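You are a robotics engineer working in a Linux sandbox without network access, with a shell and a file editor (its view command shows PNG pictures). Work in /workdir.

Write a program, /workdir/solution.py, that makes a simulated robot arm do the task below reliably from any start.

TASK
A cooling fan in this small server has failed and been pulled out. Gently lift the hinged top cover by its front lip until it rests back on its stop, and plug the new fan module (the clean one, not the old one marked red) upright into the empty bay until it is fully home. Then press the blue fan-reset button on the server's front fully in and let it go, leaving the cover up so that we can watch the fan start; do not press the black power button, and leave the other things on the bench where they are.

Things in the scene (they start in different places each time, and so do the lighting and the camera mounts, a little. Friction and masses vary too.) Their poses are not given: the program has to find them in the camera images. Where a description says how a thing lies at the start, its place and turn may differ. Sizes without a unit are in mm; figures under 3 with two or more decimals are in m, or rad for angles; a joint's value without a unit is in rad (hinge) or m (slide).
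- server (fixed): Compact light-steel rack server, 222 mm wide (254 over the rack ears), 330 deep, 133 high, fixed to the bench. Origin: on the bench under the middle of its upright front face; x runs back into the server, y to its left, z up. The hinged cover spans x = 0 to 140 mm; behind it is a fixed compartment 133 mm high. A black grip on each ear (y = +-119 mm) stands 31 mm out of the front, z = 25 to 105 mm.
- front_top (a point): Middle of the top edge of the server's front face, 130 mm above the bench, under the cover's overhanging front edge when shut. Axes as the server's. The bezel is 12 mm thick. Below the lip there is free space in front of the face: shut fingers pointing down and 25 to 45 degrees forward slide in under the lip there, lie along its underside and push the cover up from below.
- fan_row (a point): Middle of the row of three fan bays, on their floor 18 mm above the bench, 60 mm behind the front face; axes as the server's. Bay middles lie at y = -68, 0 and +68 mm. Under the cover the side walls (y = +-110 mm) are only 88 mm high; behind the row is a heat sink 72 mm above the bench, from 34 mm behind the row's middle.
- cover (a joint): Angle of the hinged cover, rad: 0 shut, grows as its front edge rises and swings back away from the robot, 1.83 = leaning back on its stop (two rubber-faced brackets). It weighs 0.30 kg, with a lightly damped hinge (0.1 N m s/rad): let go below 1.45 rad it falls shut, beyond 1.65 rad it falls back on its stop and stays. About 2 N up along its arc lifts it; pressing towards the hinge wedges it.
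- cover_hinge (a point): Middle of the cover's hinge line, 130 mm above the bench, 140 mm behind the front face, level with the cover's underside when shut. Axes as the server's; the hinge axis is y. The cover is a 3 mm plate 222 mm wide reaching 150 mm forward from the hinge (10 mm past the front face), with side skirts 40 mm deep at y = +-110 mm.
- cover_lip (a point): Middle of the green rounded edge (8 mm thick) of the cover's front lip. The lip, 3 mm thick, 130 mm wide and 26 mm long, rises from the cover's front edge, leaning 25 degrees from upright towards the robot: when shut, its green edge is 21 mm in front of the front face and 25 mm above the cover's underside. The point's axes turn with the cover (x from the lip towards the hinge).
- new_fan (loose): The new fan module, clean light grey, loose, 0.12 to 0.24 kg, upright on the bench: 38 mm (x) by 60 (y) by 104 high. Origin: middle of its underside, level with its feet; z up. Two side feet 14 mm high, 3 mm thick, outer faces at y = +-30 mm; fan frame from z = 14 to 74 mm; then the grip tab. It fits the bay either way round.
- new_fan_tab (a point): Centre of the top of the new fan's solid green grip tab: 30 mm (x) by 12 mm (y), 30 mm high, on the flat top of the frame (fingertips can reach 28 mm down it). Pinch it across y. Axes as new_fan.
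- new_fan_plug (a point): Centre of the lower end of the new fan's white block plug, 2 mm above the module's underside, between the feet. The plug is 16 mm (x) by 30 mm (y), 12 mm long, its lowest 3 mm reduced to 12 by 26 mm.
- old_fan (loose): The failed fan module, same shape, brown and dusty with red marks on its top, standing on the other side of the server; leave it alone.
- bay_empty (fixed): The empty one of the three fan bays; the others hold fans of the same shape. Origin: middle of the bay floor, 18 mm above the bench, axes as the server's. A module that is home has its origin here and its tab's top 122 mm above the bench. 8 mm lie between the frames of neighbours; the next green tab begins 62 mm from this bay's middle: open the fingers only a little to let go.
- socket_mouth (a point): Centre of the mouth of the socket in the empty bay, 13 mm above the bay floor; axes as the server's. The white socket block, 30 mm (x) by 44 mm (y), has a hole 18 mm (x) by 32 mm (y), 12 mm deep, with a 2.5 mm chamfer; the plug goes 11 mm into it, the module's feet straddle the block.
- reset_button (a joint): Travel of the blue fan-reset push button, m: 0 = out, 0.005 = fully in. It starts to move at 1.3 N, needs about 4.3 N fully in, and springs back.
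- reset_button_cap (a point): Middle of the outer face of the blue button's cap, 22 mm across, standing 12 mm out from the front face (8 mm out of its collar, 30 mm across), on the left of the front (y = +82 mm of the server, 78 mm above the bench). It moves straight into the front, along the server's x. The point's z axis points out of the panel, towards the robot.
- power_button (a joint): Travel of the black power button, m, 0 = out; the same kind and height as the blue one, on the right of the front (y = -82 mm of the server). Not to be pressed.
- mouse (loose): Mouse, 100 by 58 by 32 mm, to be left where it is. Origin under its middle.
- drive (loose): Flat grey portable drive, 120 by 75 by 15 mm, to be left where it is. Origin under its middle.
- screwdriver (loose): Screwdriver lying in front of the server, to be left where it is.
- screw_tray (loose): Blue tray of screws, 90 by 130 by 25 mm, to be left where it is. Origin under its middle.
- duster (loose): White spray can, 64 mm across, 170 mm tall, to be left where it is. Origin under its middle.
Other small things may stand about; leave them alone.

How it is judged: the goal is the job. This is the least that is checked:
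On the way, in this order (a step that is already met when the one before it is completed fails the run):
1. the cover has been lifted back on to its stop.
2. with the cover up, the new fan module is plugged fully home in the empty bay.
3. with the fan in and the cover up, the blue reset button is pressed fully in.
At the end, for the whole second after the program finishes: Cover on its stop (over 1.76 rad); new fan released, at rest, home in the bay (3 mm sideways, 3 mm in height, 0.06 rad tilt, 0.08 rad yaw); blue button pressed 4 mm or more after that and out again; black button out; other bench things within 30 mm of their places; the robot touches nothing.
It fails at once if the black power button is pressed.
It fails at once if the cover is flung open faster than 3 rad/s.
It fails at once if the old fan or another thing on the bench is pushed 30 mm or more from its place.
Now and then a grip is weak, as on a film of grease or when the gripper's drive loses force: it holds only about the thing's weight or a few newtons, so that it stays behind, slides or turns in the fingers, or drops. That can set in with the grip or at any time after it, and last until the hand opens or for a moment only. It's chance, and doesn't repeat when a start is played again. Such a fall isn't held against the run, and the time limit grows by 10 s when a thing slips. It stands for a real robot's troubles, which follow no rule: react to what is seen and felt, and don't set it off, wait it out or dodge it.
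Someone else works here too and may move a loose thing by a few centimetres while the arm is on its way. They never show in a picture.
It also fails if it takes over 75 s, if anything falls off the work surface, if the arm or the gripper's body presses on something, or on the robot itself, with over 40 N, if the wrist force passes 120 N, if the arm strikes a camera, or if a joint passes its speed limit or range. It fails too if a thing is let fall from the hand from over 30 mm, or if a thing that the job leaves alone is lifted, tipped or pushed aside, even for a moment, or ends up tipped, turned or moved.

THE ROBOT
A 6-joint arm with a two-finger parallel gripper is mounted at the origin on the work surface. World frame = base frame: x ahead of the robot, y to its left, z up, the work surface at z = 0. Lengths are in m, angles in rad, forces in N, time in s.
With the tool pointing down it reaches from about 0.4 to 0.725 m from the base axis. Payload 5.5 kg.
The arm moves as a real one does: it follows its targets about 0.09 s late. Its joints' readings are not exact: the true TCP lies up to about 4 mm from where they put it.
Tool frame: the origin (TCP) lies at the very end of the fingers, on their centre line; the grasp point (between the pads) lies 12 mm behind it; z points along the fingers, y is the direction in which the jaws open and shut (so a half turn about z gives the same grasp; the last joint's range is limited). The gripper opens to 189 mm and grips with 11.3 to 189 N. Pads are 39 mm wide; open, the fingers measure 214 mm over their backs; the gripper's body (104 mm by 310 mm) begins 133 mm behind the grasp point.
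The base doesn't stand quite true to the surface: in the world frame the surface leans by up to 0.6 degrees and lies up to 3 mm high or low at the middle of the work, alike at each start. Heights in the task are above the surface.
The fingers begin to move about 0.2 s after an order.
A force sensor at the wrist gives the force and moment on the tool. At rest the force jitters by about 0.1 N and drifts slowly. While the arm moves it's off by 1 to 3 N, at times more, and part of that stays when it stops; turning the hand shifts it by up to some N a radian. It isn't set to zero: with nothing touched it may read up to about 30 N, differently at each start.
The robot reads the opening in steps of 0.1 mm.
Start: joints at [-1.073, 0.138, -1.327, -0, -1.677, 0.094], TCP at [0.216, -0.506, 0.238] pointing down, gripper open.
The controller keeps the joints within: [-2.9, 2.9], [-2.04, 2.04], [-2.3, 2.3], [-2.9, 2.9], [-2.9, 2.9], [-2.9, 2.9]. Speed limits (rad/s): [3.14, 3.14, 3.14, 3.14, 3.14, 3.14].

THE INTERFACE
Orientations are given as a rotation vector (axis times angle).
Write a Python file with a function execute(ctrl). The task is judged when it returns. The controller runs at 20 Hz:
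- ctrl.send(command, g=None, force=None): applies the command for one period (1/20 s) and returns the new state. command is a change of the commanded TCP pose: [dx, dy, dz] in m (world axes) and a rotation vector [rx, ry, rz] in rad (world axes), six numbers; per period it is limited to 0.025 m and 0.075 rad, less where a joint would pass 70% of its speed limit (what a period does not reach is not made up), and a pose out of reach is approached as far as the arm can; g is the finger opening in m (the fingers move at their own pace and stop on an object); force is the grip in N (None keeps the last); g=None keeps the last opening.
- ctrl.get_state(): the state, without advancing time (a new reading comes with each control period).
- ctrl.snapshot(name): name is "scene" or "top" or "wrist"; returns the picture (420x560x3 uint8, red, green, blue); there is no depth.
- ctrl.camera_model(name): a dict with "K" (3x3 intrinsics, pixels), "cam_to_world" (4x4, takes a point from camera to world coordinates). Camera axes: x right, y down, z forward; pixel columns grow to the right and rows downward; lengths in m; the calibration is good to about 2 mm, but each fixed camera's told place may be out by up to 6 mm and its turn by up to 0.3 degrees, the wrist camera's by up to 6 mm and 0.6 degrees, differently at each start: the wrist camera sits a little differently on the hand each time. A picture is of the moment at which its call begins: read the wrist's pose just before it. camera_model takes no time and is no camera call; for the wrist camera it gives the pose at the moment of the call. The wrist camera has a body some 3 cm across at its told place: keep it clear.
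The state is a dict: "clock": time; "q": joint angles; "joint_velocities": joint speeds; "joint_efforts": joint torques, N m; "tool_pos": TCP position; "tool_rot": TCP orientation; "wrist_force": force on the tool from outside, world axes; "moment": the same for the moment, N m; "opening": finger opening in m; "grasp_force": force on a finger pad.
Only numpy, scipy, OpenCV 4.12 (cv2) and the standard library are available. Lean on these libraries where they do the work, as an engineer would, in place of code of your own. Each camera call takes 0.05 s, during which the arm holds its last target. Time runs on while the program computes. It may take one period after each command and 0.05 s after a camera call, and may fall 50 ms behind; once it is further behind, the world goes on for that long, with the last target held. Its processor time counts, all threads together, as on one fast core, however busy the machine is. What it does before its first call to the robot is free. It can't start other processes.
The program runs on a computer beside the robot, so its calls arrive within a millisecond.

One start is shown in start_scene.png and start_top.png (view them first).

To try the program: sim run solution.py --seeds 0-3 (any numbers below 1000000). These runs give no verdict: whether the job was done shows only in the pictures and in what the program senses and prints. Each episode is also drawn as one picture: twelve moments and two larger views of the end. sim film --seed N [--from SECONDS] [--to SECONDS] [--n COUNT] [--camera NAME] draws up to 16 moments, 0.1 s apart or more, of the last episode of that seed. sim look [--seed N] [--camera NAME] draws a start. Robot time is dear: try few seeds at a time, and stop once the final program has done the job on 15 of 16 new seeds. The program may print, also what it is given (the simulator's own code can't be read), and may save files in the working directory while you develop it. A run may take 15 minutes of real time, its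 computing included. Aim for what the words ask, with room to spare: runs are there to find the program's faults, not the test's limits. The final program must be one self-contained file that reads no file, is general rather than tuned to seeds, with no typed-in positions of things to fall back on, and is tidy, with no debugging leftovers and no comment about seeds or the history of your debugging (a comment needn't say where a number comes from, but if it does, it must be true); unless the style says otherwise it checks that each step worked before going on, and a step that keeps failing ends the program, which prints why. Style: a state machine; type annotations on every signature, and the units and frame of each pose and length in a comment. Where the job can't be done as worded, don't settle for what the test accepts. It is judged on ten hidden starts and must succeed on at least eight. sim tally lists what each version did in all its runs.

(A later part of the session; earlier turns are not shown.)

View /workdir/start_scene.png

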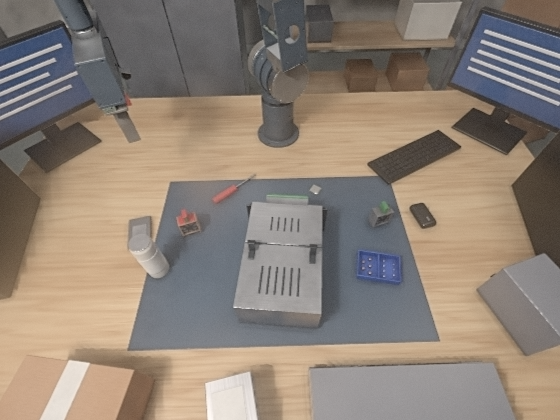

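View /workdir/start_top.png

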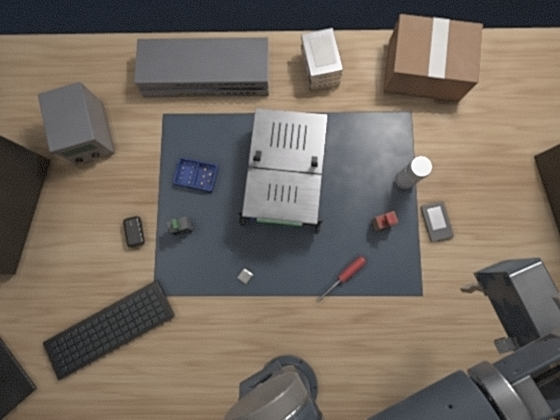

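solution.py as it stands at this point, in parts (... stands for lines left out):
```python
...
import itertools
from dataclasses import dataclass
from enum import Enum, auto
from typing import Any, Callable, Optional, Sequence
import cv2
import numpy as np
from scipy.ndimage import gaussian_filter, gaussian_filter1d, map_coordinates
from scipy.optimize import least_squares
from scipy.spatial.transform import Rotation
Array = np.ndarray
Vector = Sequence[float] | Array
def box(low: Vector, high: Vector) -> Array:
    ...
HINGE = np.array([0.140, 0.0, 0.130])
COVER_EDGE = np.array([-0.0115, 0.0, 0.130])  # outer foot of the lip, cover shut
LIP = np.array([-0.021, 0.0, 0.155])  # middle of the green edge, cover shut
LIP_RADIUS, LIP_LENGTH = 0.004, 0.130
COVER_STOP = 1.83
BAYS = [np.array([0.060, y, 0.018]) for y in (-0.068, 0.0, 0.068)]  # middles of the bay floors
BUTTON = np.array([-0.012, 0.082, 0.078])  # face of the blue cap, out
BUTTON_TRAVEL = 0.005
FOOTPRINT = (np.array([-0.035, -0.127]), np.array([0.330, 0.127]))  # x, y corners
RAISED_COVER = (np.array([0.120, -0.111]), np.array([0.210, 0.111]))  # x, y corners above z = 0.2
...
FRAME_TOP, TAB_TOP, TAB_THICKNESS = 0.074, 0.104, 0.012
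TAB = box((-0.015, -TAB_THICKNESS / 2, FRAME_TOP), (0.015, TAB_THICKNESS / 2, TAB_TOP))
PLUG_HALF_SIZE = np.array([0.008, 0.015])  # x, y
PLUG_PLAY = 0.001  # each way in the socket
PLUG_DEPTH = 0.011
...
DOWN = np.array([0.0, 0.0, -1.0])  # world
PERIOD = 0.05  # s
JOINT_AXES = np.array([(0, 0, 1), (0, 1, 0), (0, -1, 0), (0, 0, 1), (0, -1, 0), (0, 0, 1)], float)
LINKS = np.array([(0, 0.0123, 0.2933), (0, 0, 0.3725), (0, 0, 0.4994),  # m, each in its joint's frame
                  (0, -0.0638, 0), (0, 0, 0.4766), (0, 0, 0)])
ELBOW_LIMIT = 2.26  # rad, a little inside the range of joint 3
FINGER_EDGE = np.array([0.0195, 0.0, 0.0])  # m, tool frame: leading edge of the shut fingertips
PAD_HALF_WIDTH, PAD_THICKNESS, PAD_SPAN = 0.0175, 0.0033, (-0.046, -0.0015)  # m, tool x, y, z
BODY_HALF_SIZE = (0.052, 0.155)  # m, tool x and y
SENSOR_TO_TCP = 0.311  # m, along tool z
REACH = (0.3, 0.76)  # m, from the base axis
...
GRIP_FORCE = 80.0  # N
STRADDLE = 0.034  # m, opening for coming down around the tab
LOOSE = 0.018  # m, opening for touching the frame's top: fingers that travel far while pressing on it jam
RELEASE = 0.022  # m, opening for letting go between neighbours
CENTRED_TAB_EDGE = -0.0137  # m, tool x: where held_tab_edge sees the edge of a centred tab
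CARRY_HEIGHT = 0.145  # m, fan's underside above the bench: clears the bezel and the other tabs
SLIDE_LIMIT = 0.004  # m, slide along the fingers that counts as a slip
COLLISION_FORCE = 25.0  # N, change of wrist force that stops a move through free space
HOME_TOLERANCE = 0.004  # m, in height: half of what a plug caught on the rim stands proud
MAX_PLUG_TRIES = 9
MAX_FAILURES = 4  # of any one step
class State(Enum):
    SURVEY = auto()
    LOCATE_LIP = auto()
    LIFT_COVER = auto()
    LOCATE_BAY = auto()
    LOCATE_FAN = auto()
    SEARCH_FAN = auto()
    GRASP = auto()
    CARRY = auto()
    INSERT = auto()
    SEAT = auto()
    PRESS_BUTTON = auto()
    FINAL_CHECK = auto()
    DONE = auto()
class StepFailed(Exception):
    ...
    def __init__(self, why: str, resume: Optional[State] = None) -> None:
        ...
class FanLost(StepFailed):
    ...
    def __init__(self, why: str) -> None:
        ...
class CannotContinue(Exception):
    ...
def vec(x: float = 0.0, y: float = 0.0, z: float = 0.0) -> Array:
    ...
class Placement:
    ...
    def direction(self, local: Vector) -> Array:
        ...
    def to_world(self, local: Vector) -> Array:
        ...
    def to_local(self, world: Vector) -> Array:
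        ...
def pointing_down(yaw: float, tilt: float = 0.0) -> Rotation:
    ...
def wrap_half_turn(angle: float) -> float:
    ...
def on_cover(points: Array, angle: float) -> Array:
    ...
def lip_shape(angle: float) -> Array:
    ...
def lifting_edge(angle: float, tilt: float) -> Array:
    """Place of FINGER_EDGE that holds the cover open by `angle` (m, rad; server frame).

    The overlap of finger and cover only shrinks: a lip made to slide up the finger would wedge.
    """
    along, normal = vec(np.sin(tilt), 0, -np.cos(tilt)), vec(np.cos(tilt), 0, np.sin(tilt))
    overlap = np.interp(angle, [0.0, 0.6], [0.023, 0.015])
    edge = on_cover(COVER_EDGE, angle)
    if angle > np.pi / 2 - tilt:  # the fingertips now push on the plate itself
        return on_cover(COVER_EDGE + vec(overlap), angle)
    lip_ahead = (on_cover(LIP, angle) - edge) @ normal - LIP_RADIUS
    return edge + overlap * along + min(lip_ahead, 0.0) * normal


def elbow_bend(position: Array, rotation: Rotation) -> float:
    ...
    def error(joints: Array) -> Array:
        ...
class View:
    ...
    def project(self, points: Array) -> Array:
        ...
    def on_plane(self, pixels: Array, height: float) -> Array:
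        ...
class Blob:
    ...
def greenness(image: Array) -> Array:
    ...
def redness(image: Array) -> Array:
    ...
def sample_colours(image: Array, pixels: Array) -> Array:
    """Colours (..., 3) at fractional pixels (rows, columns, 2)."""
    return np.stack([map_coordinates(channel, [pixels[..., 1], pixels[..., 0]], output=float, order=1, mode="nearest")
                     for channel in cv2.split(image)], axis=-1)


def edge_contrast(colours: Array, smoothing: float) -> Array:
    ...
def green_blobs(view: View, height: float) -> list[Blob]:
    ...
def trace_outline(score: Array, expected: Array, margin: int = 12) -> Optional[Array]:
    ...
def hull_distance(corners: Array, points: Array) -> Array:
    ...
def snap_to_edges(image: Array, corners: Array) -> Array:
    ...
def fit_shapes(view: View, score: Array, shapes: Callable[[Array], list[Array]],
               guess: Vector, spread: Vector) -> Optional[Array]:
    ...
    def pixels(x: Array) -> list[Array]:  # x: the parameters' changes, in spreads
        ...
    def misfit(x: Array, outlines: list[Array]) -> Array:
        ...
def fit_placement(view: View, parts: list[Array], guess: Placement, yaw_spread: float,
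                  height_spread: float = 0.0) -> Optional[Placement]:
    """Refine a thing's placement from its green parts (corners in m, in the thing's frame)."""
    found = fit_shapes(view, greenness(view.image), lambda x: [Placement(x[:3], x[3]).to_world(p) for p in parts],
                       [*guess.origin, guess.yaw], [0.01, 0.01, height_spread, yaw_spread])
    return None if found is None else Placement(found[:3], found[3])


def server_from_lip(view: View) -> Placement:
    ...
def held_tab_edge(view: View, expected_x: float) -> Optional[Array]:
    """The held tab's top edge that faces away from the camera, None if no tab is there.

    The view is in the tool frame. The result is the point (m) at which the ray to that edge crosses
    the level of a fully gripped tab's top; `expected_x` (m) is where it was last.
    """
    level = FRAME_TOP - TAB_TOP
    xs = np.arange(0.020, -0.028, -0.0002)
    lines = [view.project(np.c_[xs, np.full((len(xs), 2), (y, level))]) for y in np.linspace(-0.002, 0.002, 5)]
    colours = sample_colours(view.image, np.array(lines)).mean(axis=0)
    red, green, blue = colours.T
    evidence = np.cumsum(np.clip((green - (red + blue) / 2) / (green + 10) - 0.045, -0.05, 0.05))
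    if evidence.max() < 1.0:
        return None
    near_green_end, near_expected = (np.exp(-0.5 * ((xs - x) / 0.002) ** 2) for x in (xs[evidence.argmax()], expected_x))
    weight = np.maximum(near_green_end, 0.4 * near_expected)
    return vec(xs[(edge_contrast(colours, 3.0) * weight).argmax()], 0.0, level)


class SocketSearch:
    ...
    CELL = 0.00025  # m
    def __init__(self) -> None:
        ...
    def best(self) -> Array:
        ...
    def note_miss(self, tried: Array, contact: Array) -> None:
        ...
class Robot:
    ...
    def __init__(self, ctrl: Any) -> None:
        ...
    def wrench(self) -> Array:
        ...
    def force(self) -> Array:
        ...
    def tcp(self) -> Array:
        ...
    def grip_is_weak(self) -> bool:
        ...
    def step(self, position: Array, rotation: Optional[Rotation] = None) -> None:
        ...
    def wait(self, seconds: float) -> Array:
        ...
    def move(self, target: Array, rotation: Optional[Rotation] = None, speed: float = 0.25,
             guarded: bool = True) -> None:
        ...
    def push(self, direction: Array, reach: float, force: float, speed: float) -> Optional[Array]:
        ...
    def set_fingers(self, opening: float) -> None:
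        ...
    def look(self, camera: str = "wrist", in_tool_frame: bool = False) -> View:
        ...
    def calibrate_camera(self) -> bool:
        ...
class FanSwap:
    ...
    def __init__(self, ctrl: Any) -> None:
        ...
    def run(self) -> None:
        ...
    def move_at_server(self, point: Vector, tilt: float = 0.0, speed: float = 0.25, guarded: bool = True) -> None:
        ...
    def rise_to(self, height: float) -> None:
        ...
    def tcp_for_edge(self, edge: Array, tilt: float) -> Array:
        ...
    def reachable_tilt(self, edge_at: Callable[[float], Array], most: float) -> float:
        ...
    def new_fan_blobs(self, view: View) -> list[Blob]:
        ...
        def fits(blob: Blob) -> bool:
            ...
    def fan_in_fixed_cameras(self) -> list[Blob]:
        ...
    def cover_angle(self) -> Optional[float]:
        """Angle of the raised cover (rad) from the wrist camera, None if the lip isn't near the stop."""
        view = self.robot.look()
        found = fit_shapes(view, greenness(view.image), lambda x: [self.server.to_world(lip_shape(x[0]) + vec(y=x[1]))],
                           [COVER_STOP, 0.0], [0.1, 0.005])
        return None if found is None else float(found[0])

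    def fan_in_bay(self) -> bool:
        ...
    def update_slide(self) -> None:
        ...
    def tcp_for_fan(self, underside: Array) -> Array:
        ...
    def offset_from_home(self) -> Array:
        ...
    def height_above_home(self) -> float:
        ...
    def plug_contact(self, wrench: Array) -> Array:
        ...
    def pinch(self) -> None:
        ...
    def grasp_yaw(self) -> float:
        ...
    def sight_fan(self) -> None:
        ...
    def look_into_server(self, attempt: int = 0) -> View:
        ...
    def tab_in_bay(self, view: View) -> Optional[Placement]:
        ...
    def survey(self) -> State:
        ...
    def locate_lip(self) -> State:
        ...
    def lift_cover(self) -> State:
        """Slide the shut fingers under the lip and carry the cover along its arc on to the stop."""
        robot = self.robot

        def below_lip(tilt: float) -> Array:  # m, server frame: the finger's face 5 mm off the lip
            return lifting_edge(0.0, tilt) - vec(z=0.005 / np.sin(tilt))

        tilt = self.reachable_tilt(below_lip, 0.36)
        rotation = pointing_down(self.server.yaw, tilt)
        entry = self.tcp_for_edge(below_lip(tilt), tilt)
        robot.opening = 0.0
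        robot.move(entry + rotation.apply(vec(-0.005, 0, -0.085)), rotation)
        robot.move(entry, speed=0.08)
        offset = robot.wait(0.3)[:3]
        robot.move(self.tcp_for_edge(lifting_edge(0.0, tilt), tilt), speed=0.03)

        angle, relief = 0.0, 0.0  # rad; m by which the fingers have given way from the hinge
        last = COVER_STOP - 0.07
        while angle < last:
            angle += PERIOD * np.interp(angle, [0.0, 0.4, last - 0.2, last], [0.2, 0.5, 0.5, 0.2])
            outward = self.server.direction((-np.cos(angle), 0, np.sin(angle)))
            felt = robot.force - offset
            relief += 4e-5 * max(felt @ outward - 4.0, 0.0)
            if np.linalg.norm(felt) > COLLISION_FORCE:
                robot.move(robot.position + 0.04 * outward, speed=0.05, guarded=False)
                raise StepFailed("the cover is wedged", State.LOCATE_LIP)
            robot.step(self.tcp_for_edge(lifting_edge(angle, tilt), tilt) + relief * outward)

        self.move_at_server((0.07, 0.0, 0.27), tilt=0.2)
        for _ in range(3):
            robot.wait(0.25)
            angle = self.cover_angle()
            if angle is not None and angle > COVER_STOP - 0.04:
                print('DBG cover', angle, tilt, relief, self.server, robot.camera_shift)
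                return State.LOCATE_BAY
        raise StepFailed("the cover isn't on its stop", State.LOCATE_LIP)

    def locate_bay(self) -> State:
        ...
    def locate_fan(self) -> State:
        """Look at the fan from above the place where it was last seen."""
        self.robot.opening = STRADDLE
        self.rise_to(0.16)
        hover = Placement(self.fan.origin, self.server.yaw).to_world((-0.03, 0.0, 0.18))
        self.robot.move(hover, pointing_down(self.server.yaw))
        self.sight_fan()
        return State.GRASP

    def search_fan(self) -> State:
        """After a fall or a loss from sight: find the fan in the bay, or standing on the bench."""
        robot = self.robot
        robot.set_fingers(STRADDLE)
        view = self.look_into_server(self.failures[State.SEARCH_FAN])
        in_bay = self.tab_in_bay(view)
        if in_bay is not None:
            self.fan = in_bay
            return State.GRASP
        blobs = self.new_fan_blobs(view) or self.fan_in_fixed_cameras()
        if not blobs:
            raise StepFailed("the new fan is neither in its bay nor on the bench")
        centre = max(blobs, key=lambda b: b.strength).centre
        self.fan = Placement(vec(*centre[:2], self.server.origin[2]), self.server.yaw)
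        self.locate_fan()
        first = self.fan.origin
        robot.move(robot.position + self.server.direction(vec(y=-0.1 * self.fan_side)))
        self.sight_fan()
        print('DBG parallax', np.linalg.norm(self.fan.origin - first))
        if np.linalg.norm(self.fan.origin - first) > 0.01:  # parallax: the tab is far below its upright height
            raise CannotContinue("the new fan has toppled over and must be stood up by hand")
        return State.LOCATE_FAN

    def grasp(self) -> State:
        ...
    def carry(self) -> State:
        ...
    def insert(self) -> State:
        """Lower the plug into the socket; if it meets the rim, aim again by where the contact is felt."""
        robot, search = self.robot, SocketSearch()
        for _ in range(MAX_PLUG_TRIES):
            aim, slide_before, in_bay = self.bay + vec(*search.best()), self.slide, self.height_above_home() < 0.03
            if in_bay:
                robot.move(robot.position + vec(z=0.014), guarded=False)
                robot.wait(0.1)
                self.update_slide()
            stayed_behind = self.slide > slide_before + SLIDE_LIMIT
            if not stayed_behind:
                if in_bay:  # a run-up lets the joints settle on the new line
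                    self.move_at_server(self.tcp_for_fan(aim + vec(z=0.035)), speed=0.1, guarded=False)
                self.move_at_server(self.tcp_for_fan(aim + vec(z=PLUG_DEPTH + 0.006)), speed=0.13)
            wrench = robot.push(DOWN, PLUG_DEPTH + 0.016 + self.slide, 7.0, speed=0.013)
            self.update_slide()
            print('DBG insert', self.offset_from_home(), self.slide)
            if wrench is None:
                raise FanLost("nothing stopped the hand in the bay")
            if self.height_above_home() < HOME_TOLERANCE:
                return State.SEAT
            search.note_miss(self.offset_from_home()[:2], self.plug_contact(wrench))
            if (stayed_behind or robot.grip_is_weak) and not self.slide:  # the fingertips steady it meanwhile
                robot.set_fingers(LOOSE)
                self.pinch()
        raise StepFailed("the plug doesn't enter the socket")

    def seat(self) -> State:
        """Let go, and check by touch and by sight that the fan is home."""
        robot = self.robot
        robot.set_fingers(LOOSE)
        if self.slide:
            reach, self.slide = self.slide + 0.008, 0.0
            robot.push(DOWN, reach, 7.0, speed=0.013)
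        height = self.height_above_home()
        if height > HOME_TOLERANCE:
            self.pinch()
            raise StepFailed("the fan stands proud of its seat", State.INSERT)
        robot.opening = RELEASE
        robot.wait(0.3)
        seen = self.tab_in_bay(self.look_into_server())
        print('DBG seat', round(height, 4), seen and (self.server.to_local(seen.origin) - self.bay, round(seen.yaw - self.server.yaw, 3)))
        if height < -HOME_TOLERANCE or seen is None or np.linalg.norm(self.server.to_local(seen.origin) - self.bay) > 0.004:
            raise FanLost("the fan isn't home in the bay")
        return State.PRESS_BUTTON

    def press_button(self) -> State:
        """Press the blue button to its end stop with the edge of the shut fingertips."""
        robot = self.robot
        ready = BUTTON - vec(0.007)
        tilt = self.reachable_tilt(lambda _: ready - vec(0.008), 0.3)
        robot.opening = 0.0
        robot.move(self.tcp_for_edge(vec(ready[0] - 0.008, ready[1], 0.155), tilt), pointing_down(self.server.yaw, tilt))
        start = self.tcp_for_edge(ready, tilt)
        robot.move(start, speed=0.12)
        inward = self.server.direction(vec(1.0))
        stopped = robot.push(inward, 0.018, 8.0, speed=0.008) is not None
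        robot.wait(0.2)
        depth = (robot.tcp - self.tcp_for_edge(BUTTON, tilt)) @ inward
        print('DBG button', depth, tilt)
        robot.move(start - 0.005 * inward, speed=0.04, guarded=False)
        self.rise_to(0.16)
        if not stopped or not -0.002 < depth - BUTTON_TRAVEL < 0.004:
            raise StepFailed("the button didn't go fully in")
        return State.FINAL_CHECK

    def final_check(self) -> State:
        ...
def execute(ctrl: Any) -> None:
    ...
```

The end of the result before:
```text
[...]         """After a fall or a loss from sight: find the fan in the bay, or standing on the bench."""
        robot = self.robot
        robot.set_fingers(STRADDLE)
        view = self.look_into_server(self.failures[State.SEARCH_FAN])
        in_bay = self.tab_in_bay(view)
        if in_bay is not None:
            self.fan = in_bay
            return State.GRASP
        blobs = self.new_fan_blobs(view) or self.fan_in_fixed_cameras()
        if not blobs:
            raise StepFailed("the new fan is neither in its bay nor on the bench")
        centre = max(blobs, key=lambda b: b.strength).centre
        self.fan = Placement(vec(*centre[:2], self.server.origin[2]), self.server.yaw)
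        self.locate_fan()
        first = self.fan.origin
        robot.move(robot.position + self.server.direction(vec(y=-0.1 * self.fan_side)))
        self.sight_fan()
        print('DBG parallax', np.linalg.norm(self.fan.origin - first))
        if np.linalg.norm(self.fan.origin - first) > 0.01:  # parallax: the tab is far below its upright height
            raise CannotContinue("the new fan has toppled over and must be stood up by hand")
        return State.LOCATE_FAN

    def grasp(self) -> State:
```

```bash
cd /workdir; cp solution.py s_dbg.py; sed -i "/print('DBG/d" solution.py; python3 - <<'E'
exec(open('ed.py').read())
rep("""    near_green_end, near_expected = (np.exp(-0.5 * ((xs - x) / 0.002) ** 2) for x in (xs[evidence.argmax()], expected_x))
""","""    green_end = xs[evidence.argmax()]
    near_green_end, near_expected = (np.exp(-0.5 * ((xs - x) / 0.002) ** 2) for x in (green_end, expected_x))
""")
rep("""        found = fit_shapes(view, greenness(view.image), lambda x: [self.server.to_world(lip_shape(x[0]) + vec(y=x[1]))],
                           [COVER_STOP""","""        found = fit_shapes(view, greenness(view.image),
                           lambda x: [self.server.to_world(lip_shape(x[0]) + vec(y=x[1]))], [COVER_STOP""")
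rep("""        if height < -HOME_TOLERANCE or seen is None or np.linalg.norm(self.server.to_local(seen.origin) - self.bay) > 0.004:
""","""        in_place = seen is not None and np.linalg.norm(self.server.to_local(seen.origin) - self.bay) < 0.004
        if height < -HOME_TOLERANCE or not in_place:
""")
rep("""        robot.move(self.tcp_for_edge(vec(ready[0] - 0.008, ready[1], 0.155), tilt), pointing_down(self.server.yaw, tilt))
""","""        above = vec(ready[0] - 0.008, ready[1], 0.155)  # m, server frame
        robot.move(self.tcp_for_edge(above, tilt), pointing_down(self.server.yaw, tilt))
""")
rep("ready = BUTTON - vec(0.007)","ready = BUTTON - vec(0.007)  # m, server frame")
rep("""pointing_down(self.server.yaw, tilt))
        start = self.tcp_for_edge(ready, tilt)""","""pointing_down(self.server.yaw, tilt))
        start = self.tcp_for_edge(ready, tilt)  # m, world""")
rep("self.tcp_for_edge(BUTTON, tilt)) @ inward","self.tcp_for_edge(BUTTON, tilt)) @ inward  # m; the fingers' give adds a little")
rep("entry = self.tcp_for_edge(below_lip(tilt), tilt)","entry = self.tcp_for_edge(below_lip(tilt), tilt)  # m, world")
rep(".to_world((-0.03, 0.0, 0.18))",".to_world((-0.03, 0.0, 0.18))  # m, world")
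rep("""            aim, slide_before, in_bay = self.bay + vec(*search.best()), self.slide, self.height_above_home() < 0.03
""","""            aim = self.bay + vec(*search.best())  # m, server frame
            slide_before, in_bay = self.slide, self.height_above_home() < 0.03
""")
rep("    overlap = np.interp(angle, [0.0, 0.6], [0.023, 0.015])","    overlap = np.interp(angle, [0.0, 0.6], [0.023, 0.015])  # m of finger beyond the cover's edge")
rep("xs = np.arange(0.020, -0.028, -0.0002)","xs = np.arange(0.020, -0.028, -0.0002)  # m, tool x, going away from the camera")
rep('''    """Colours (..., 3) at fractional pixels (rows, columns, 2)."""''','''    """Colours (..., 3) at fractional pixels (..., 2), each given as column and row."""''')
rep("        first = self.fan.origin\n","        first = self.fan.origin  # m, world\n")
save()
E
awk 'length>120{print FILENAME": "FNR}' solution.py; grep -n -i -E "dbg|seed" solution.py; wc -l solution.py; sed -n 1,110p solution.py; sim run solution.py --seeds 100-107
```

```text
solution.py: 581
900 solution.py
"""Replace a server's fan: lift the cover, plug the new fan in, press the blue reset button.

Lengths are in m, angles in rad, forces in N and times in s. Frames:
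  world   the robot's base: x ahead, y left, z up.
  server  on the bench under the middle of the front face: x into the server, y left, z up.
  fan     middle of the module's underside: z up, the tab is pinched across y.
  tool    at the TCP: z along the fingers, y across the jaws, x towards the wrist camera.
"""
import itertools
from dataclasses import dataclass
from enum import Enum, auto
from typing import Any, Callable, Optional, Sequence

import cv2
import numpy as np
from scipy.ndimage import gaussian_filter, gaussian_filter1d, map_coordinates
from scipy.optimize import least_squares
from scipy.spatial.transform import Rotation

Array = np.ndarray
Vector = Sequence[float] | Array


def box(low: Vector, high: Vector) -> Array:
    """The eight corners of a box, in the unit and frame of its arguments."""
    return np.array(list(itertools.product(*zip(low, high))), float)


# ---- Server (m, rad; server frame) ----
HINGE = np.array([0.140, 0.0, 0.130])
COVER_EDGE = np.array([-0.0115, 0.0, 0.130])  # outer foot of the lip, cover shut
LIP = np.array([-0.021, 0.0, 0.155])  # middle of the green edge, cover shut
LIP_RADIUS, LIP_LENGTH = 0.004, 0.130
COVER_STOP = 1.83
BAYS = [np.array([0.060, y, 0.018]) for y in (-0.068, 0.0, 0.068)]  # middles of the bay floors
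BUTTON = np.array([-0.012, 0.082, 0.078])  # face of the blue cap, out
BUTTON_TRAVEL = 0.005
FOOTPRINT = (np.array([-0.035, -0.127]), np.array([0.330, 0.127]))  # x, y corners
RAISED_COVER = (np.array([0.120, -0.111]), np.array([0.210, 0.111]))  # x, y corners above z = 0.2

# ---- Fan module (m; fan frame) ----
FRAME_TOP, TAB_TOP, TAB_THICKNESS = 0.074, 0.104, 0.012
TAB = box((-0.015, -TAB_THICKNESS / 2, FRAME_TOP), (0.015, TAB_THICKNESS / 2, TAB_TOP))
PLUG_HALF_SIZE = np.array([0.008, 0.015])  # x, y
PLUG_PLAY = 0.001  # each way in the socket
PLUG_DEPTH = 0.011

# ---- Robot ----
DOWN = np.array([0.0, 0.0, -1.0])  # world
PERIOD = 0.05  # s
JOINT_AXES = np.array([(0, 0, 1), (0, 1, 0), (0, -1, 0), (0, 0, 1), (0, -1, 0), (0, 0, 1)], float)
LINKS = np.array([(0, 0.0123, 0.2933), (0, 0, 0.3725), (0, 0, 0.4994),  # m, each in its joint's frame
                  (0, -0.0638, 0), (0, 0, 0.4766), (0, 0, 0)])
ELBOW_LIMIT = 2.26  # rad, a little inside the range of joint 3
FINGER_EDGE = np.array([0.0195, 0.0, 0.0])  # m, tool frame: leading edge of the shut fingertips
PAD_HALF_WIDTH, PAD_THICKNESS, PAD_SPAN = 0.0175, 0.0033, (-0.046, -0.0015)  # m, tool x, y, z
BODY_HALF_SIZE = (0.052, 0.155)  # m, tool x and y
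SENSOR_TO_TCP = 0.311  # m, along tool z
REACH = (0.3, 0.76)  # m, from the base axis

# ---- Handling ----
GRIP_FORCE = 80.0  # N
STRADDLE = 0.034  # m, opening for coming down around the tab
LOOSE = 0.018  # m, opening for touching the frame's top: fingers that travel far while pressing on it jam
RELEASE = 0.022  # m, opening for letting go between neighbours
CENTRED_TAB_EDGE = -0.0137  # m, tool x: where held_tab_edge sees the edge of a centred tab
CARRY_HEIGHT = 0.145  # m, fan's underside above the bench: clears the bezel and the other tabs
SLIDE_LIMIT = 0.004  # m, slide along the fingers that counts as a slip
COLLISION_FORCE = 25.0  # N, change of wrist force that stops a move through free space
HOME_TOLERANCE = 0.004  # m, in height: half of what a plug caught on the rim stands proud
MAX_PLUG_TRIES = 9
MAX_FAILURES = 4  # of any one step


class State(Enum):
    SURVEY = auto()
    LOCATE_LIP = auto()
    LIFT_COVER = auto()
    LOCATE_BAY = auto()
    LOCATE_FAN = auto()
    SEARCH_FAN = auto()
    GRASP = auto()
    CARRY = auto()
    INSERT = auto()
    SEAT = auto()
    PRESS_BUTTON = auto()
    FINAL_CHECK = auto()
    DONE = auto()


class StepFailed(Exception):
    """A step's check failed. The job goes on at `resume`, or with the same step if that is None."""

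    def __init__(self, why: str, resume: Optional[State] = None) -> None:
        super().__init__(why)
        self.resume = resume


class FanLost(StepFailed):
    """The fan is no longer in the fingers, or not where it was expected."""

    def __init__(self, why: str) -> None:
        super().__init__(why, State.SEARCH_FAN)


class CannotContinue(Exception):
    """Something happened that no retry would mend."""


# ---------------------------------------------------------------- geometry
seed 100: ran (32.55 s)
  peaks (forces smoothed over 0.04 s; joint_speed as a share of its limit): {'wrist_N': 23.06, 'joint_speed': 0.38}
  printed:
    Done: cover up, new fan home, reset button pressed.
seed 101: ran (46.9 s)
  peaks (forces smoothed over 0.04 s; joint_speed as a share of its limit): {'wrist_N': 22.19, 'joint_speed': 0.39}
  printed:
    20.4 s, GRASP: the grip didn't hold firmly, so the fan was set down again
    27.9 s, GRASP: the grip didn't hold firmly, so the fan was set down again
    Done: cover up, new fan home, reset button pressed.
seed 102: ran (33.0 s)
  peaks (forces smoothed over 0.04 s; joint_speed as a share of its limit): {'wrist_N': 27.24, 'joint_speed': 0.41}; upsets: ['new_fan was moved 26 mm at 13.1 s']
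  printed:
    Done: cover up, new fan home, reset button pressed.
seed 103: ran (32.15 s)
  peaks (forces smoothed over 0.04 s; joint_speed as a share of its limit): {'wrist_N': 28.38, 'joint_speed': 0.47}; upsets: ['new_fan was moved 18 mm at 12.7 s']
  printed:
    Done: cover up, new fan home, reset button pressed.
seed 104: ran (33.5 s)
  peaks (forces smoothed over 0.04 s; joint_speed as a share of its limit): {'wrist_N': 23.9, 'joint_speed': 0.39}
  printed:
    Done: cover up, new fan home, reset button pressed.
seed 105: ran (33.8 s)
  peaks (forces smoothed over 0.04 s; joint_speed as a share of its limit): {'wrist_N': 26.87, 'joint_speed': 0.41}; upsets: ['new_fan was moved 29 mm at 13.5 s']
  printed:
    Done: cover up, new fan home, reset button pressed.
seed 106: ran (32.5 s)
  peaks (forces smoothed over 0.04 s; joint_speed as a share of its limit): {'wrist_N': 22.69, 'joint_speed': 0.39}
  printed:
    Done: cover up, new fan home, reset button pressed.
seed 107: ran (32.25 s)
  peaks (forces smoothed over 0.04 s; joint_speed as a share of its limit): {'wrist_N': 26.02, 'joint_speed': 0.38}
  printed:
    Done: cover up, new fan home, reset button pressed.
seed 100 drawn, picture: /workdir/pics/film_50_100.png
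seed 101 drawn, picture: /workdir/pics/film_50_101.png
seed 102 drawn, picture: /workdir/pics/film_50_102.png
seed 103 drawn, picture: /workdir/pics/film_50_103.png
seed 104 drawn, picture: /workdir/pics/film_50_104.png
seed 105 drawn, picture: /workdir/pics/film_50_105.png
seed 106 drawn, picture: /workdir/pics/film_50_106.png
seed 107 drawn, picture: /workdir/pics/film_50_107.png
8 run
```

```bash
cd /workdir; sim run solution.py --seeds 108-115 | grep -v drawn; python3 - <<'E'
import cv2,numpy as np,glob
W=[];T=[]
for s in range(100,116):
    im=cv2.imread(sorted(glob.glob(f'pics/film_*_{s}.png'))[-1]);w=im[675:1025,80:530].copy();cv2.putText(w,str(s),(5,25),0,.8,(0,255,255),2);W.append(w)
    st=im[0:225,0:300];en=im[450:675,900:1200];T.append(np.hstack([st,en]))
cv2.imwrite('m.png',np.vstack([np.hstack(W[i:i+4]) for i in range(0,16,4)]))
T+=[T[0]*0]*2
cv2.imwrite('m1.png',np.vstack([np.hstack(T[i:i+3]) for i in range(0,18,3)]))
E
```

View /workdir/m.png

View /workdir/m1.png

```text
seed 108: ran (32.3 s)
  peaks (forces smoothed over 0.04 s; joint_speed as a share of its limit): {'wrist_N': 24.14, 'joint_speed': 0.39}; upsets: ['new_fan was moved 27 mm at 1.0 s']
  printed:
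    Done: cover up, new fan home, reset button pressed.
seed 109: ran (32.6 s)
  peaks (forces smoothed over 0.04 s; joint_speed as a share of its limit): {'wrist_N': 20.72, 'joint_speed': 0.39}
  printed:
    Done: cover up, new fan home, reset button pressed.
seed 110: ran (35.35 s)
  peaks (forces smoothed over 0.04 s; joint_speed as a share of its limit): {'wrist_N': 24.41, 'joint_speed': 0.39}
  printed:
    Done: cover up, new fan home, reset button pressed.
seed 111: ran (32.35 s)
  peaks (forces smoothed over 0.04 s; joint_speed as a share of its limit): {'wrist_N': 26.06, 'joint_speed': 0.38}
  printed:
    Done: cover up, new fan home, reset button pressed.
seed 112: ran (35.75 s)
  peaks (forces smoothed over 0.04 s; joint_speed as a share of its limit): {'wrist_N': 30.03, 'joint_speed': 0.38}
  printed:
    Done: cover up, new fan home, reset button pressed.
seed 113: ran (31.75 s)
  peaks (forces smoothed over 0.04 s; joint_speed as a share of its limit): {'wrist_N': 24.06, 'joint_speed': 0.39}
  printed:
    Done: cover up, new fan home, reset button pressed.
seed 114: ran (31.9 s)
  peaks (forces smoothed over 0.04 s; joint_speed as a share of its limit): {'wrist_N': 23.01, 'joint_speed': 0.39}
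  printed:
    Done: cover up, new fan home, reset button pressed.
seed 115: ran (32.0 s)
  peaks (forces smoothed over 0.04 s; joint_speed as a share of its limit): {'wrist_N': 27.5, 'joint_speed': 0.4}
  printed:
    Done: cover up, new fan home, reset button pressed.
8 run
```

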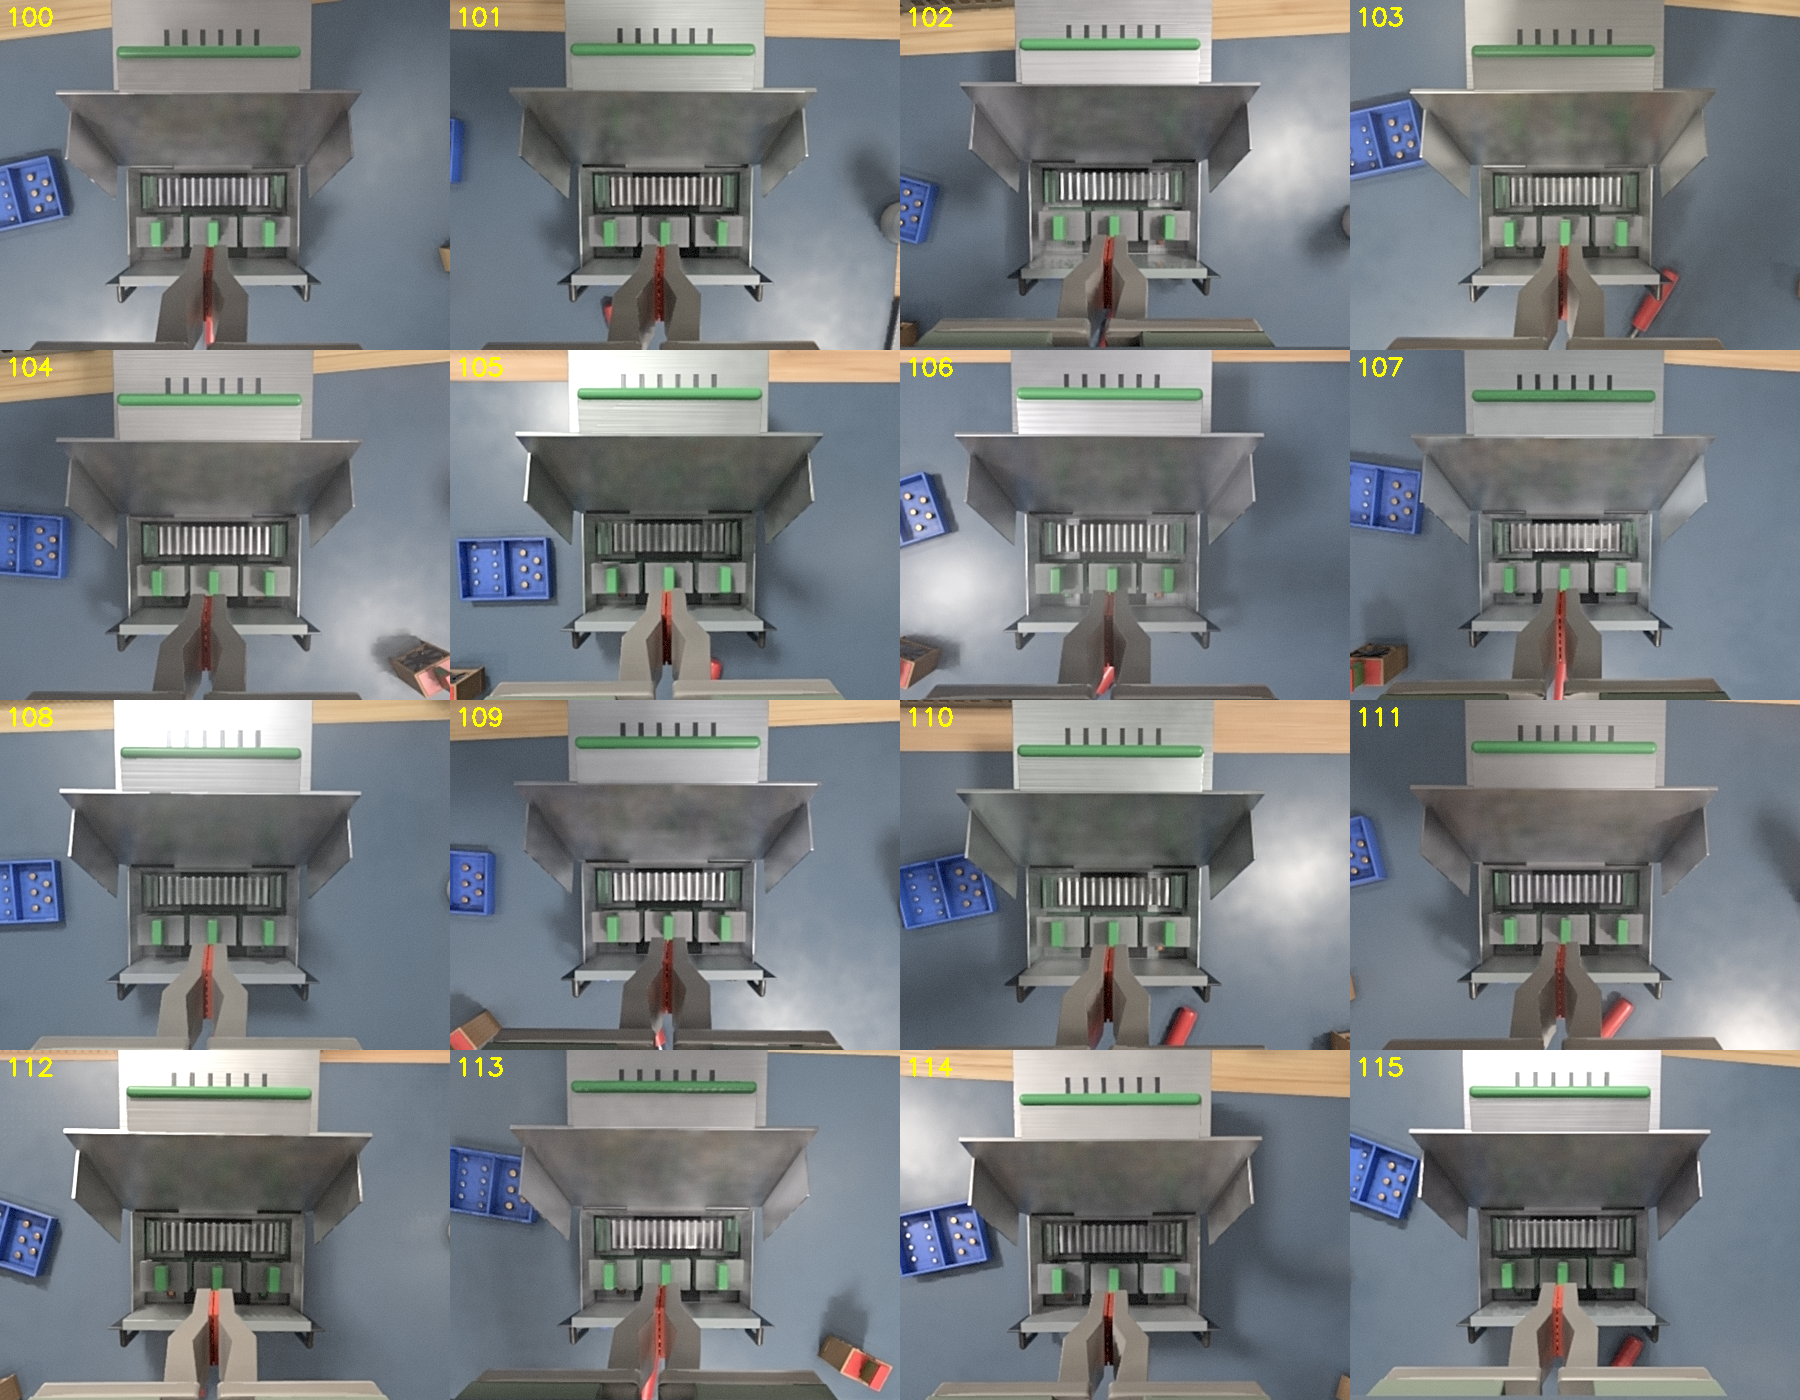

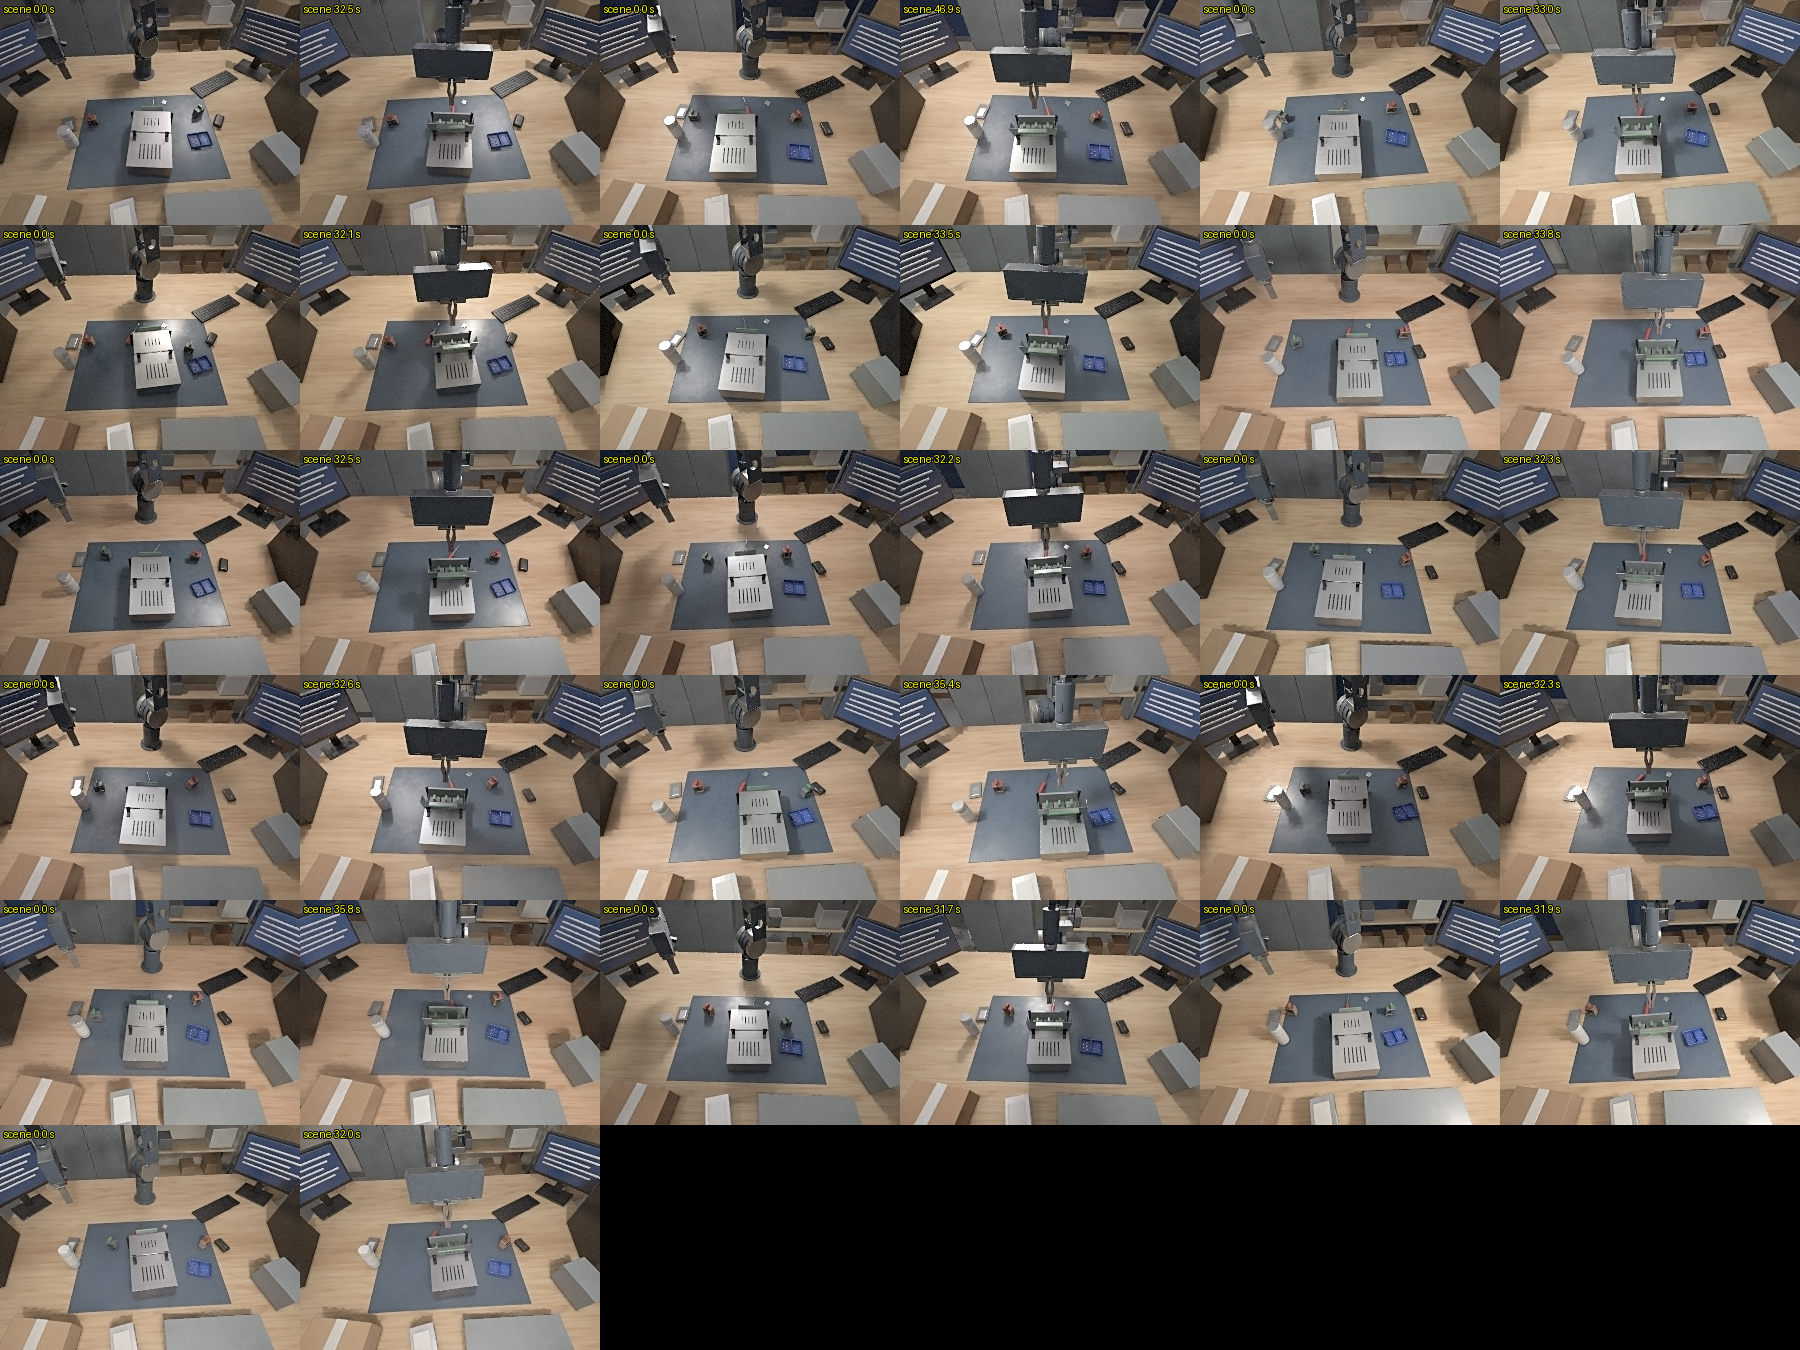

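```bash
cd /workdir; sim tally | tail -25; mkdir -p scratch; for f in *.py m.png m1.png L d; do [ $f = solution.py ] || mv $f scratch/; done; rm -rf __pycache__; ls; python3 - <<'E'
import ast
t=ast.parse(open('/workdir/solution.py').read())
print('unannotated:',[f.name for f in ast.walk(t) if isinstance(f,ast.FunctionDef) and (f.returns is None or any(a.annotation is None and a.arg!='self' for a in f.args.args))])
E
```

```text
version 1, p0.py: 1 runs, on seeds 1; peak wrist force 0 N, highest fall 0 mm, largest shift of a thing to be left alone 0 mm
version 2, p1.py: 1 runs, on seeds 1; peak wrist force 35 N, highest fall 0 mm, largest shift of a thing to be left alone 0 mm
version 3, p2.py: 2 runs, on seeds 1-2; peak wrist force 71 N, highest fall 1 mm, largest shift of a thing to be left alone 0 mm
version 4, dev.py: 24 runs, on seeds 1-10,15,26,31,33,35,37,41-42; peak wrist force 46 N, highest fall 0 mm, largest shift of a thing to be left alone 0 mm
version 5, fault.py: 6 runs, on seeds 9,15,26,31,37,42; peak wrist force 29 N, highest fall 120 mm, largest shift of a thing to be left alone 0 mm
version 6, fault.py: 4 runs, on seeds 9,31,37,42; peak wrist force 23 N, highest fall 72 mm, largest shift of a thing to be left alone 0 mm
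version 7, fault.py: 2 runs, on seeds 31,37; peak wrist force 84 N, highest fall 0 mm, largest shift of a thing to be left alone 0 mm
version 8, fault.py: 2 runs, on seeds 31,42; peak wrist force 31 N, highest fall 3 mm, largest shift of a thing to be left alone 0 mm
version 9, solution.py as it stands: 16 runs, on seeds 100-115; peak wrist force 30 N, highest fall 0 mm, largest shift of a thing to be left alone 0 mm
pics
scratch
solution.py
start_scene.png
start_top.png
unannotated: []
```

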